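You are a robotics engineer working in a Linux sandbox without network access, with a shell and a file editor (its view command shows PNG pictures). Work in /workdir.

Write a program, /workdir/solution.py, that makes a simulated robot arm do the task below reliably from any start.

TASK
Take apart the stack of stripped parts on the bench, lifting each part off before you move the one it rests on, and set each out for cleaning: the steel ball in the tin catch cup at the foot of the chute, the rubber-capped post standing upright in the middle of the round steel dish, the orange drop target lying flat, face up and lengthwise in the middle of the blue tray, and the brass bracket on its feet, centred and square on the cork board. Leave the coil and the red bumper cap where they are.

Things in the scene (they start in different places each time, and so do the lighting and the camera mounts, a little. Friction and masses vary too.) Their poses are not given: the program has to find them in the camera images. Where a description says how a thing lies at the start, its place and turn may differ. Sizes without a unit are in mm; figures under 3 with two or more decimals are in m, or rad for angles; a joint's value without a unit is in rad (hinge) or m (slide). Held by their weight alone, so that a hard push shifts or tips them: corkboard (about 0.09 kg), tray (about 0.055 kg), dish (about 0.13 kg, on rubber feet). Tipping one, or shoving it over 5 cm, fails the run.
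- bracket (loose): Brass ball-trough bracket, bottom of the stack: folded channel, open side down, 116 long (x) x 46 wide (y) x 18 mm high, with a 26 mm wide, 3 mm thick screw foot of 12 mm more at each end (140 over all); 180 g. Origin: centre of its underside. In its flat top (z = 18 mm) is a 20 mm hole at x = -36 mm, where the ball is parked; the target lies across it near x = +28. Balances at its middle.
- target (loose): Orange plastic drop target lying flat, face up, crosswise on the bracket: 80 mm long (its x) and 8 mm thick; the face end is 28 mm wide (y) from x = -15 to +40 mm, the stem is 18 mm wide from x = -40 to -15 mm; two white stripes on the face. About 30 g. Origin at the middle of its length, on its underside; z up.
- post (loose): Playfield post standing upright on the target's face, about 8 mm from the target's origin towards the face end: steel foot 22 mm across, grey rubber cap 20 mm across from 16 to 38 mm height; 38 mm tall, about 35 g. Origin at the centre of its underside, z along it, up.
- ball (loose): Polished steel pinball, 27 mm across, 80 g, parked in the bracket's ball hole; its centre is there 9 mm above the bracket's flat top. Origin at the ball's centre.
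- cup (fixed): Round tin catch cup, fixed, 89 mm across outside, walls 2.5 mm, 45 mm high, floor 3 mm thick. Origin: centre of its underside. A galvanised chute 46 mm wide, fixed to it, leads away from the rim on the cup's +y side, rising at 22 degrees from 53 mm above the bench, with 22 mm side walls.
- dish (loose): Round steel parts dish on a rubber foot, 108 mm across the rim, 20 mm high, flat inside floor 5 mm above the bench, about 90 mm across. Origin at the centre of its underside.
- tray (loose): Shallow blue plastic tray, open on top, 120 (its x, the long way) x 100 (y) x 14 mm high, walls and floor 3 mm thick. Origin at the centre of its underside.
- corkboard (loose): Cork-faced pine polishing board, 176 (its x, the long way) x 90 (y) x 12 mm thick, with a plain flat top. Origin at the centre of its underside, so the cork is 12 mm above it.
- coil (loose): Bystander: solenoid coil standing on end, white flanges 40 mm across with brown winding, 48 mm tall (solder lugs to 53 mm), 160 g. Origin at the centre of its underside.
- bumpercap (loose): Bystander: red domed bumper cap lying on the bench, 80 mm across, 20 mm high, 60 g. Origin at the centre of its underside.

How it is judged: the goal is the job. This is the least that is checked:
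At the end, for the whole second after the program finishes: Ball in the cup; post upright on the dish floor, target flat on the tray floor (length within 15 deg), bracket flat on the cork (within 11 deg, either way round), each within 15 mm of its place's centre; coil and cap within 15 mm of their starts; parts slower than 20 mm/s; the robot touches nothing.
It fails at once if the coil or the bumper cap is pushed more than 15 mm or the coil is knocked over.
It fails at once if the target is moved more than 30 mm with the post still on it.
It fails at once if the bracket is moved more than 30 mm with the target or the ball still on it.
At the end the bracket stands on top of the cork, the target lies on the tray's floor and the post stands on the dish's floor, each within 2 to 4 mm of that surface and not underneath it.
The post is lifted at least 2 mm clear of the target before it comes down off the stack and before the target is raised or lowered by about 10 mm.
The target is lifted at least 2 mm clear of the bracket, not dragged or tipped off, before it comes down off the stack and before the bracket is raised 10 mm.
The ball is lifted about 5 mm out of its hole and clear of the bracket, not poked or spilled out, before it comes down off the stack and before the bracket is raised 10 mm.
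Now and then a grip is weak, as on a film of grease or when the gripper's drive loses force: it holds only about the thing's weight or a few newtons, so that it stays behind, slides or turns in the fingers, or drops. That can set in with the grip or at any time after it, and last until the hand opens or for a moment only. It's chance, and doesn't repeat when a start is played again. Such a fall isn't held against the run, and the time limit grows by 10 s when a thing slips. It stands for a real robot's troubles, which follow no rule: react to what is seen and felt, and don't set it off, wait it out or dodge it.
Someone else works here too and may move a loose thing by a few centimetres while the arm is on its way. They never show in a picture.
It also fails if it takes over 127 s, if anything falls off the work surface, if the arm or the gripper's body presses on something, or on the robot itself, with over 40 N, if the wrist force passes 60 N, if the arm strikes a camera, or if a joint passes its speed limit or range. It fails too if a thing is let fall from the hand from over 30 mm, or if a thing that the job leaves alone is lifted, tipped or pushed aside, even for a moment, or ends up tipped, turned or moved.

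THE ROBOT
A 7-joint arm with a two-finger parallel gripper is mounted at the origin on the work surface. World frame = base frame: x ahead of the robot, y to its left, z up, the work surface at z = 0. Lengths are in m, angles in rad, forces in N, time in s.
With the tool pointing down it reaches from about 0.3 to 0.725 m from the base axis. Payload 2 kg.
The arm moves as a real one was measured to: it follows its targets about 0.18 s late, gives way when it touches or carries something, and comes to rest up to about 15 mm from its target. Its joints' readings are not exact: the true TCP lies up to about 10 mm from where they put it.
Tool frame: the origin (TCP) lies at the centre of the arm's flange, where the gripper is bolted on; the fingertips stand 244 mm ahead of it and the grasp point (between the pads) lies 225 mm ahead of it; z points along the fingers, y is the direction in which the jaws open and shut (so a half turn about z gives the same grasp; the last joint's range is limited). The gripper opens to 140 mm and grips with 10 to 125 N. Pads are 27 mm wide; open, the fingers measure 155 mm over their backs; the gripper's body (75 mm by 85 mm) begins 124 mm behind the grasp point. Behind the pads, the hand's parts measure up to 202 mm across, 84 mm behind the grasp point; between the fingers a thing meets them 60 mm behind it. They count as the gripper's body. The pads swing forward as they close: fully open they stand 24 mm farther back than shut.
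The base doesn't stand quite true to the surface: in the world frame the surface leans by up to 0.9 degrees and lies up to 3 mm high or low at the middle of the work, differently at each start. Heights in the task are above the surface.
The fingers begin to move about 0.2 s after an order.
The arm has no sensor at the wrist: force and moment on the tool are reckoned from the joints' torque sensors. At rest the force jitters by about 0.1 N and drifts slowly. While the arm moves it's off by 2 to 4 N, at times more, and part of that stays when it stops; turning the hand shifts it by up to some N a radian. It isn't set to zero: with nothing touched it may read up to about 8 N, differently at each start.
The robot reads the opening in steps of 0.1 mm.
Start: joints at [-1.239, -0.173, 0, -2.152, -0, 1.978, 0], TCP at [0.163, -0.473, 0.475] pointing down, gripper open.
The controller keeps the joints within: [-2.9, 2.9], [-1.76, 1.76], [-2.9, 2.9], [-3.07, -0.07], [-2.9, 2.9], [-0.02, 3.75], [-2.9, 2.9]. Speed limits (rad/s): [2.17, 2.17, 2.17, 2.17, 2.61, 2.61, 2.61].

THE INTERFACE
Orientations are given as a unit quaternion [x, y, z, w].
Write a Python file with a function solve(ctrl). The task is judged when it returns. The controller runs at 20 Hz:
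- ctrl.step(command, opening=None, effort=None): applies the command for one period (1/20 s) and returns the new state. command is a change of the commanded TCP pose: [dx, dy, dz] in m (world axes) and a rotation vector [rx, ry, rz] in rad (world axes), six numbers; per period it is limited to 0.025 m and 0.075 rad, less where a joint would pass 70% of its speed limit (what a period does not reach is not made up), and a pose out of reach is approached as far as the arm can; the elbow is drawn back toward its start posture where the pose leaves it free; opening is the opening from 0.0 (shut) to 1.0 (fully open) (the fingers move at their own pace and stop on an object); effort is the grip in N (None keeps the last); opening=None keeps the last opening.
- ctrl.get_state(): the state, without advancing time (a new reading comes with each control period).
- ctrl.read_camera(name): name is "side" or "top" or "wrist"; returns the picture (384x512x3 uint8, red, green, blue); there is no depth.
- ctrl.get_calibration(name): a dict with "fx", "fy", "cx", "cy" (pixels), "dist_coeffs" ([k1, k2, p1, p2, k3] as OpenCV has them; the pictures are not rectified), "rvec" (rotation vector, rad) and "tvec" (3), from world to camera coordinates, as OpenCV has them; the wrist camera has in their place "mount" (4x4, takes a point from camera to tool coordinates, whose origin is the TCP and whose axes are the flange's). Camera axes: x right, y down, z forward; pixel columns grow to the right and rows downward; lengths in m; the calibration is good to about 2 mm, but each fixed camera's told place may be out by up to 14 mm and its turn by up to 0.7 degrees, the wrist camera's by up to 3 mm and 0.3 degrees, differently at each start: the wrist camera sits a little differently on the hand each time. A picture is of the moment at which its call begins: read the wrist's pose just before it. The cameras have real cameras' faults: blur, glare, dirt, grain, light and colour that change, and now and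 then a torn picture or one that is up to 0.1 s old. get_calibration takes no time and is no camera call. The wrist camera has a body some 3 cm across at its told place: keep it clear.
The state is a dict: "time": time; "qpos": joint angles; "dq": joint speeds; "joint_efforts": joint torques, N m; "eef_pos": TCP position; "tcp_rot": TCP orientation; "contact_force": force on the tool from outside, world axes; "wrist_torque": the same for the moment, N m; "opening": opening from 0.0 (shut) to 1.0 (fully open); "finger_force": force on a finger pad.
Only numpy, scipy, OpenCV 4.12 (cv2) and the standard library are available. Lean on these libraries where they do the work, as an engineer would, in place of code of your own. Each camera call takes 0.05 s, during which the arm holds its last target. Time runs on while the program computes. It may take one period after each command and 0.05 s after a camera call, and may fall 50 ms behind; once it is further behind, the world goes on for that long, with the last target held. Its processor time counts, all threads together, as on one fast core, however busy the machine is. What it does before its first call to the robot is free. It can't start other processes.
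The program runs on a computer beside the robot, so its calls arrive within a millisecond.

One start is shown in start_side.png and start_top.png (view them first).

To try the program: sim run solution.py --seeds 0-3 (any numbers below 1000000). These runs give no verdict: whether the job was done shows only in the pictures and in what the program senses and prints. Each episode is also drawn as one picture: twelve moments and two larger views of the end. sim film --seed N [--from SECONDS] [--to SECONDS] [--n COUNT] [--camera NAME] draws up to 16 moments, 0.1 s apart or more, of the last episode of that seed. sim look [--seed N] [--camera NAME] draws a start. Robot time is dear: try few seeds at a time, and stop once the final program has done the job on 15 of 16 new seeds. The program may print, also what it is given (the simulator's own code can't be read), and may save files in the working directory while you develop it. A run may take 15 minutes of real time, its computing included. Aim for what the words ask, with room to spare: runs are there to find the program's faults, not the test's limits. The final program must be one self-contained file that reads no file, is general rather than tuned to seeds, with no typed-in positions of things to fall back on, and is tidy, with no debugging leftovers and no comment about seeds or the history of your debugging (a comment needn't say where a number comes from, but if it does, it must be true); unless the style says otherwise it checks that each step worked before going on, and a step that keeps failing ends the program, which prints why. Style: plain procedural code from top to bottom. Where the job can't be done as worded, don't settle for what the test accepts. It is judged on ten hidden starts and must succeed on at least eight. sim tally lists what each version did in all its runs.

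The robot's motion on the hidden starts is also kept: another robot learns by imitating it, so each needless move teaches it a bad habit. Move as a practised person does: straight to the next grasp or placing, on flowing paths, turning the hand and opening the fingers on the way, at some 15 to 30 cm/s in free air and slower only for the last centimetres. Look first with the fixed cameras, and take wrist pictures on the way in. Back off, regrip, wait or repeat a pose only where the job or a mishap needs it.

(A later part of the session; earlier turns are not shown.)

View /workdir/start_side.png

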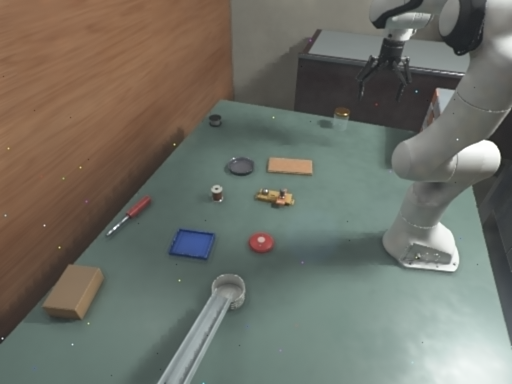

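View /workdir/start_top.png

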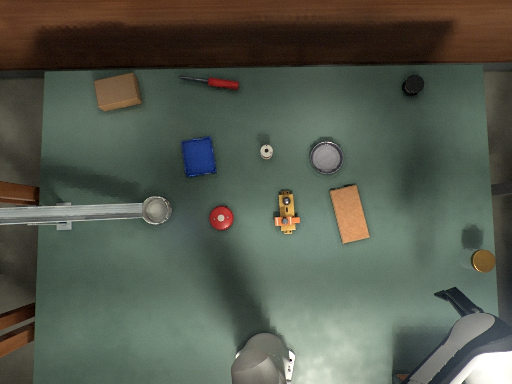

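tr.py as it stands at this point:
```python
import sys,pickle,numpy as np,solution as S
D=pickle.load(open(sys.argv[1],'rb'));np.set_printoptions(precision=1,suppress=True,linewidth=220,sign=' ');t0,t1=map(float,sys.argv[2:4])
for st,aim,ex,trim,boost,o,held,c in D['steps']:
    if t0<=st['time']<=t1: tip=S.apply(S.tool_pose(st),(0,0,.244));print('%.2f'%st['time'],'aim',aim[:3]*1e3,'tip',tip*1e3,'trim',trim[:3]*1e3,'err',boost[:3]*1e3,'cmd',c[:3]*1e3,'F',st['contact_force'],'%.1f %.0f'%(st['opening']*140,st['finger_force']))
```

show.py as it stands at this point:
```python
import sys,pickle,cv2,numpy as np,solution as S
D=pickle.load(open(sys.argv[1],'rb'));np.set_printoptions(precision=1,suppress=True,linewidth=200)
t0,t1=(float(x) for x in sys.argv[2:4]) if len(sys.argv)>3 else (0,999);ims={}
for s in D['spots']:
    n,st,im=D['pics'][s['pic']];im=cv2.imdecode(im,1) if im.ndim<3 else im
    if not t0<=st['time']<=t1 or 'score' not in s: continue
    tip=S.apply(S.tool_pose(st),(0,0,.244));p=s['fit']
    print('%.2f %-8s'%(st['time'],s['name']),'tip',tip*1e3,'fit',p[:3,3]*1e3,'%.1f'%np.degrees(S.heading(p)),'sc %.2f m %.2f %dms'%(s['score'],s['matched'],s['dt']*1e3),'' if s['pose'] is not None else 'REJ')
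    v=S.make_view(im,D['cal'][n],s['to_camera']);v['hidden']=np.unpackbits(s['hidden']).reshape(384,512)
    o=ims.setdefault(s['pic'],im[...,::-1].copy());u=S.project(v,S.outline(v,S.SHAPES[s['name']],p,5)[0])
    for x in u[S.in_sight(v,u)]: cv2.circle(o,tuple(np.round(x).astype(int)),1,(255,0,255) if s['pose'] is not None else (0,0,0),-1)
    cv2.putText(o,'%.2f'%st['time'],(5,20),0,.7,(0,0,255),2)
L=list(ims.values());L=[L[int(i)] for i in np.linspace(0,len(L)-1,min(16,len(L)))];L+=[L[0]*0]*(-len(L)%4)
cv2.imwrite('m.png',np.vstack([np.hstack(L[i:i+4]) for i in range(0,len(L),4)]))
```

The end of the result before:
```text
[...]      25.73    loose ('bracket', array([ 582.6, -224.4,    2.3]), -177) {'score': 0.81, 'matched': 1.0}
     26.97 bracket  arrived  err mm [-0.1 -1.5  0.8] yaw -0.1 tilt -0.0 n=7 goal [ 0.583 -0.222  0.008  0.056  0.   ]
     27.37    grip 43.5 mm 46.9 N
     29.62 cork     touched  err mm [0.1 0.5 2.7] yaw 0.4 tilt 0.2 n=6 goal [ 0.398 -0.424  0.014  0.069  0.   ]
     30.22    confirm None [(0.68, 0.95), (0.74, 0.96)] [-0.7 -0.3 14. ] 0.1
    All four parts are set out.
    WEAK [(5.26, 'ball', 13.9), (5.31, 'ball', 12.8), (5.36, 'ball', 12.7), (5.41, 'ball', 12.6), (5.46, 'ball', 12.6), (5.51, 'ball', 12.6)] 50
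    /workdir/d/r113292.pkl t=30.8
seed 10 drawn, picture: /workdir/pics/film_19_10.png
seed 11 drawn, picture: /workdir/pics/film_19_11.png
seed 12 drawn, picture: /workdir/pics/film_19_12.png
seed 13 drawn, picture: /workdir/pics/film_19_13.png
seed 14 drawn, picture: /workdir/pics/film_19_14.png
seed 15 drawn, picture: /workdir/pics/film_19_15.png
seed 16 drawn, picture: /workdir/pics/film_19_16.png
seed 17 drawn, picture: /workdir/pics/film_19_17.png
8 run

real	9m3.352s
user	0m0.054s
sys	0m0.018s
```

```bash
cd /workdir; python3 tr.py d/r76599.pkl 20.7 21.7; python3 tr.py d/r96579.pkl 21.6 22.7; python3 tr.py d/r79665.pkl 6.9 7.8; python3 show.py d/r88483.pkl 20 23.3 | head -24
```

View /workdir/m.png

```text
20.73 aim [ 612.8  204.6   57.6] tip [ 611.9  202.2   66.6] trim [ 0.   0.2  1. ] err [ 0.1  2.7 -3.7] cmd [-2.1 -0.4 -3.4] F [ 0.4  3.9  1.9] 26.0 31
20.77 aim [ 612.9  204.5   55.1] tip [ 611.5  202.6   65. ] trim [ 0.   0.3  1. ] err [ 0.7  2.4 -4.7] cmd [-1.5 -0.3 -3.7] F [-0.7  5.6 -0.2] 26.0 31
20.88 aim [ 613.   204.4   49.5] tip [ 611.7  203.4   61.6] trim [ 0.1  0.3  0.9] err [ 1.4  1.6 -5.6] cmd [-0.8 -0.3 -3.8] F [-0.8  4.3  1.9] 26.0 31
20.93 aim [ 613.1  204.4   46.3] tip [ 612.   203.8   59.8] trim [ 0.1  0.3  0.9] err [ 1.2  1.1 -6.9] cmd [-0.6 -0.2 -4.2] F [-0.1  4.1  1.7] 26.0 31
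21.02 aim [ 613.1  204.4   39. ] tip [ 613.   204.2   55.4] trim [ 0.1  0.3  0.9] err [ 0.5  0.4 -8. ] cmd [-0.3 -0.2 -4.7] F [-0.8  4.7  1.6] 26.0 31
21.07 aim [ 613.1  204.4   34.8] tip [ 613.4  204.2   53. ] trim [ 0.1  0.3  0.8] err [ 0.   0.2 -9.6] cmd [-0.3 -0.1 -5.7] F [ 0.5  5.2  1.7] 26.0 31
21.18 aim [ 613.1  204.5   26.8] tip [ 614.2  204.    47.1] trim [ 0.1  0.3  0.8] err [ -0.8   0.3 -11. ] cmd [-0.2 -0.  -6.2] F [ 0.8  4.4  2.3] 26.0 31
21.23 aim [ 613.1  204.6   23.4] tip [ 614.4  203.8   43.7] trim [ 0.1  0.3  0.7] err [ -1.1   0.5 -12.4] cmd [-0.3  0.1 -6.1] F [ 0.6  4.1  1.9] 26.0 31
21.32 aim [ 613.1  204.8   18.1] tip [ 614.5  203.5   35.9] trim [ 0.   0.3  0.5] err [ -1.4   0.9 -12.1] cmd [-0.3  0.2 -9.7] F [ 1.4  5.3  1.4] 26.0 31
21.38 aim [ 613.1  204.9   15.9] tip [ 614.3  203.6   31.6] trim [ 0.   0.3  0.4] err [ -1.4   1.1 -11.5] cmd [-0.2  0.3 -4.4] F [-0.8  4.2  2.7] 26.0 31
21.48 aim [ 613.   205.1   12.5] tip [ 614.   203.8   21.9] trim [-0.   0.3  0.1] err [-1.2  1.3 -7.6] cmd [ 0.1 -0.  -3.5] F [ 2.1  3.9  1.4] 26.0 31
21.52 aim [ 613.   205.1   21.9] tip [ 613.5  204.4   17.3] trim [-0.1  0.4  0.1] err [-1.   1.1  0. ] cmd [  1.5   0.8  15.2] F [ 1.4  3.9  1.9] 26.0 31
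21.57 aim [ 613.   205.1   21.9] tip [ 612.8  205.    13.6] trim [-0.1  0.4  0.3] err [-0.5  0.6  4.7] cmd [-0.5 -0.4  5.4] F [ 2.1  4.7 -0.1] 26.0 31
21.62 aim [ 613.   205.1   21.9] tip [ 612.   205.1   12.2] trim [-0.1  0.4  0.8] err [ 0.2 -0.   8.4] cmd [-0.1  0.9  1.1] F [ 0.8  4.4 -0.6] 26.0 31
21.68 aim [ 613.   205.1   21.9] tip [ 612.   205.3   13. ] trim [-0.   0.4  1.2] err [ 1.  -0.   9.7] cmd [-0.6  1.   0.6] F [ 0.5  4.4  1.2] 26.0 31
21.64 aim [454.1 -91.1  49.8] tip [453.  -90.7  53.7] trim [-0.5  0.2  1. ] err [ 1.  -0.5 -1.5] cmd [-1.5  0.2 -1.8] F [-1.7 -1.6  0.9] 68.0 0
21.74 aim [454.2 -91.1  47.4] tip [453.6 -90.7  52.5] trim [-0.5  0.2  1. ] err [ 0.8 -0.4 -2.1] cmd [-0.9  0.1 -1.8] F [-3.1  0.7  1.6] 68.0 0
21.79 aim [454.3 -91.1  46.1] tip [453.9 -90.8  51.7] trim [-0.5  0.2  0.9] err [ 0.5 -0.4 -2.8] cmd [-0.6  0.1 -2. ] F [ 0.4 -0.9  0.7] 68.0 0
21.89 aim [454.3 -91.1  43.2] tip [454.6 -90.8  49.9] trim [-0.5  0.2  0.9] err [-0.  -0.3 -3.3] cmd [-0.4  0.1 -2.1] F [-2.9 -0.3  1.1] 68.0 0
21.94 aim [454.4 -91.1  41.7] tip [454.8 -90.9  48.8] trim [-0.5  0.2  0.9] err [-0.3 -0.3 -3.9] cmd [-0.3  0.1 -2.3] F [-1.8  1.   2.5] 68.0 0
22.04 aim [454.5 -91.1  38.1] tip [455.3 -90.9  46.3] trim [-0.5  0.2  0.8] err [-0.7 -0.2 -4.3] cmd [-0.2  0.  -2.5] F [-1.1 -0.7  2.2] 68.0 0
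22.09 aim [454.6 -91.   35.9] tip [455.3 -90.9  44.9] trim [-0.5  0.2  0.8] err [-0.9 -0.3 -4.9] cmd [-0.1  0.1 -3.2] F [-1.4 -1.8  2. ] 68.0 0
22.19 aim [454.7 -90.8  30.6] tip [455.5 -90.7  41.6] trim [-0.5  0.2  0.8] err [-0.9 -0.3 -5.3] cmd [-0.   0.1 -4. ] F [-2.  -1.1  2.6] 68.0 0
22.24 aim [454.8 -90.8  27.2] tip [455.4 -90.6  39.8] trim [-0.5  0.2  0.7] err [-0.9 -0.3 -6.3] cmd [ 0.  -0.  -5.9] F [-1.  -1.1  1.9] 68.0 0
22.34 aim [454.8 -90.7  19.3] tip [455.5 -90.4  35. ] trim [-0.5  0.2  0.7] err [-0.8 -0.3 -7.1] cmd [  0.   -0.2 -10.4] F [-1.  -0.5  2. ] 68.0 0
22.39 aim [454.9 -90.6  16. ] tip [455.5 -90.4  31.9] trim [-0.5  0.2  0.6] err [-0.8 -0.4 -8.6] cmd [ 0.1  1.  -3.4] F [-1.6 -0.7  2.9] 68.0 0
22.49 aim [454.9 -90.3  10.7] tip [455.5 -90.5  23.7] trim [-0.5  0.2  0.5] err [-0.7 -0.1 -7.9] cmd [ 0.   0.3 -5.6] F [-1.9  0.9  3.1] 68.0 0
22.54 aim [454.9 -90.2   8.5] tip [455.1 -90.3  19.2] trim [-0.5  0.2  0.4] err [-0.6 -0.  -6.9] cmd [ 0.2  0.6 -1.3] F [-1.9 -0.   0.7] 68.0 0
22.59 aim [454.9 -90.2  21.2] tip [454.9 -90.1  14.9] trim [-0.5  0.2  0.4] err [-0.2 -0.1  0. ] cmd [  2.9   0.8  22.7] F [-2.  -0.7  1.3] 68.0 0
22.64 aim [454.9 -90.2  25.2] tip [454.3 -89.7  11.5] trim [-0.5  0.2  0.4] err [-0.  -0.2  5. ] cmd [  1.    0.9  14.2] F [-2.6 -1.5 -1. ] 68.0 0
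22.69 aim [454.9 -90.2  31.2] tip [453.2 -89.2  11. ] trim [-0.5  0.2  0.4] err [ 0.6 -0.6 10.4] cmd [-0.1  0.1  8.3] F [-3.7 -0.5 -1. ] 68.0 0
6.93 aim [ 311.9  327.4   17.1] tip [ 312.6  325.6   21.4] trim [-0.5  0.4 -0.3] err [-1.   1.4  1. ] cmd [-1.5  1.7 -1.3] F [-1.6  2.5 -3.1] 24.4 26
6.98 aim [ 311.8  327.6   15.4] tip [ 312.3  326.    18.6] trim [-0.5  0.4 -0.3] err [-0.6  1.4  1.1] cmd [-0.  -0.2 -1.8] F [-2.3  1.6 -2. ] 24.4 26
7.03 aim [ 311.6  327.9   13.8] tip [ 311.8  326.6   16. ] trim [-0.5  0.5 -0.2] err [-0.4  1.2  1.4] cmd [ 0.3 -0.3 -1.9] F [-2.9  2.8 -1.8] 24.4 26
7.08 aim [ 311.5  328.1   12.2] tip [ 311.2  327.4   13.9] trim [-0.5  0.5 -0.2] err [-0.   0.9  1.6] cmd [ 0.5 -0.5 -1.7] F [-2.2  1.7 -1.7] 24.4 26
7.13 aim [ 311.5  328.2   10.7] tip [ 310.6  328.    11.9] trim [-0.5  0.5 -0.2] err [ 0.6  0.3  1.8] cmd [ 0.4 -0.4 -1.5] F [-3.5  1.5 -1.3] 24.4 26
7.18 aim [ 311.4  328.2    9.2] tip [ 310.4  328.4   10.2] trim [-0.5  0.5 -0.1] err [ 1.  -0.2  1.9] cmd [ 0.2 -0.2 -1.5] F [-4.7  1.6 -1.6] 24.4 26
7.23 aim [ 311.4  328.3    7.7] tip [ 310.4  328.5    8.7] trim [-0.5  0.5 -0.1] err [ 1.2 -0.4  2. ] cmd [ 0.1 -0.1 -1.4] F [-3.5  1.5 -2.6] 24.4 26
7.28 aim [ 311.4  328.3    6.2] tip [ 310.7  328.4    7.2] trim [-0.5  0.5 -0. ] err [ 1.1 -0.4  1.9] cmd [-0.   0.  -1.4] F [-2.6  2.  -1.3] 24.4 26
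7.33 aim [ 311.4  328.3    4.7] tip [ 311.1  328.2    5.8] trim [-0.4  0.5 -0. ] err [ 0.8 -0.2  1.8] cmd [-0.2  0.1 -1.4] F [-1.8  1.5 -1.2] 24.4 26
7.38 aim [ 311.4  328.3    3.2] tip [ 311.5  328.     4.5] trim [-0.4  0.5  0. ] err [ 0.4  0.1  1.6] cmd [-0.2  0.2 -1.4] F [-2.9  1.4  2.3] 24.4 26
7.43 aim [ 311.4  328.3    1.7] tip [ 312.2  328.1    3.7] trim [-0.4  0.5  0.1] err [-0.1  0.3  1.4] cmd [-0.2  0.1 -1.5] F [-3.6 -0.3  1.6] 24.4 26
7.48 aim [ 311.4  328.3    0.2] tip [ 312.6  328.3    3.2] trim [-0.4  0.5  0.1] err [-0.8  0.2  0.6] cmd [-0.2  0.  -1.6] F [-3.   0.4  1.9] 24.4 26
7.53 aim [311.4 328.3  -1.3] tip [ 312.9  328.5    2.6] trim [-0.5  0.5  0.1] err [-1.2  0.  -0.3] cmd [-0.1 -0.1 -1.6] F [-3.2  0.5  1.5] 24.5 26
7.58 aim [311.4 328.3  -2.8] tip [ 313.1  328.8    2. ] trim [-0.5  0.5  0. ] err [-1.5 -0.2 -1.3] cmd [-0.  -0.1 -1.7] F [-3.2  0.2  1.5] 24.5 26
7.63 aim [311.4 328.3  -4.3] tip [ 313.2  329.     1.1] trim [-0.5  0.5 -0. ] err [-1.7 -0.4 -2.1] cmd [ 0.  -0.1 -1.7] F [-3.5  0.3  2.8] 24.5 26
7.68 aim [311.4 328.3  -5.8] tip [ 313.9  329.5    0.6] trim [-0.6  0.4 -0.1] err [-1.8 -0.7 -2.8] cmd [ 0.  -0.1 -1.6] F [-2.4  2.5  4.8] 24.8 24
7.73 aim [ 311.4  328.3    0.6] tip [ 315.   330.1    0.5] trim [-0.7  0.4 -0.1] err [-2.5 -1.2  0. ] cmd [-1.4 -4.  13.4] F [-2.8  1.4  5.4] 24.8 25
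7.78 aim [ 311.4  328.3    0.6] tip [ 315.6  330.3    0.5] trim [-0.9  0.3 -0.1] err [-3.6 -1.8  0. ] cmd [-0.5 -1.1  3.3] F [-2.7 -0.   4.4] 24.8 24
20.98 bracket  tip [ 523.1 -250.2   79.3] fit [ 434.  -358.     4.9] -1.3 sc 0.15 m 0.28 64ms REJ
21.12 bracket  tip [ 511.  -283.9   78.7] fit [ 478.3 -396.9    6. ] -10.2 sc 0.35 m 0.40 59ms REJ
21.27 bracket  tip [ 497.6 -321.2   78. ] fit [ 447.8 -397.3    6.1] 2.2 sc 0.27 m 0.31 126ms REJ
21.43 bracket  tip [ 483.8 -357.4   77.2] fit [ 442.6 -401.7    3.4] -29.6 sc 0.29 m 0.40 99ms 
21.43 target   tip [ 483.8 -357.4   77.2] fit [ 472.6 -402.9   21.4] -103.8 sc 0.55 m 0.92 54ms 
21.57 bracket  tip [ 473.6 -384.3   76.4] fit [ 431.2 -401.    -3.3] -22.0 sc 0.40 m 0.30 60ms REJ
21.73 bracket  tip [ 470.  -399.    76.2] fit [ 431.5 -400.2   -3.2] -24.5 sc 0.42 m 0.26 71ms REJ
21.88 bracket  tip [ 471.  -404.2   75.9] fit [ 442.9 -399.1    6.1] -9.1 sc 0.53 m 0.67 105ms 
21.88 target   tip [ 471.  -404.2   75.9] fit [ 468.4 -402.6   24.1] -94.8 sc 0.39 m 0.39 40ms REJ
22.02 bracket  tip [ 472.4 -405.5   75.9] fit [ 442.9 -399.     6.2] -9.2 sc 0.47 m 0.74 49ms 
22.02 target   tip [ 472.4 -405.5   75.9] fit [ 469.4 -401.6   24.3] -96.2 sc 0.38 m 0.49 42ms REJ
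22.18 bracket  tip [ 473.  -404.5   75.9] fit [ 442.9 -399.     6.2] -9.1 sc 0.48 m 0.75 59ms 
22.18 target   tip [ 473.  -404.5   75.9] fit [ 468.8 -400.8   24.3] -97.7 sc 0.39 m 0.49 39ms REJ
22.32 bracket  tip [ 473.1 -400.1   75.5] fit [ 443.  -399.1    6.4] -9.1 sc 0.45 m 0.84 55ms 
22.32 target   tip [ 473.1 -400.1   75.5] fit [ 469.  -402.2   24.4] -95.5 sc 0.37 m 0.40 35ms REJ
22.48 bracket  tip [ 473.3 -396.2   75.9] fit [ 443.2 -399.2    6.6] -9.0 sc 0.45 m 0.91 53ms 
22.48 target   tip [ 473.3 -396.2   75.9] fit [ 469.6 -402.    24.6] -96.1 sc 0.37 m 0.51 43ms REJ
22.62 bracket  tip [ 473.1 -394.6   76.3] fit [ 443.4 -399.2    6.9] -8.9 sc 0.48 m 0.96 67ms 
22.62 target   tip [ 473.1 -394.6   76.3] fit [ 470.3 -401.4   24.9] -99.5 sc 0.36 m 0.57 47ms REJ
22.77 bracket  tip [ 472.7 -393.9   76.3] fit [ 443.5 -399.2    6.9] -8.9 sc 0.49 m 0.97 58ms 
22.77 target   tip [ 472.7 -393.9   76.3] fit [ 469.6 -401.2   24.9] -98.2 sc 0.36 m 0.50 39ms REJ
22.93 bracket  tip [ 473.2 -393.3   76.2] fit [ 443.4 -399.3    6.8] -9.0 sc 0.48 m 0.96 51ms 
22.93 target   tip [ 473.2 -393.3   76.2] fit [ 469.8 -401.3   24.8] -98.3 sc 0.35 m 0.53 39ms REJ
23.07 bracket  tip [ 472.8 -393.6   76.2] fit [ 443.6 -399.1    7.2] -8.9 sc 0.47 m 0.94 51ms
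```

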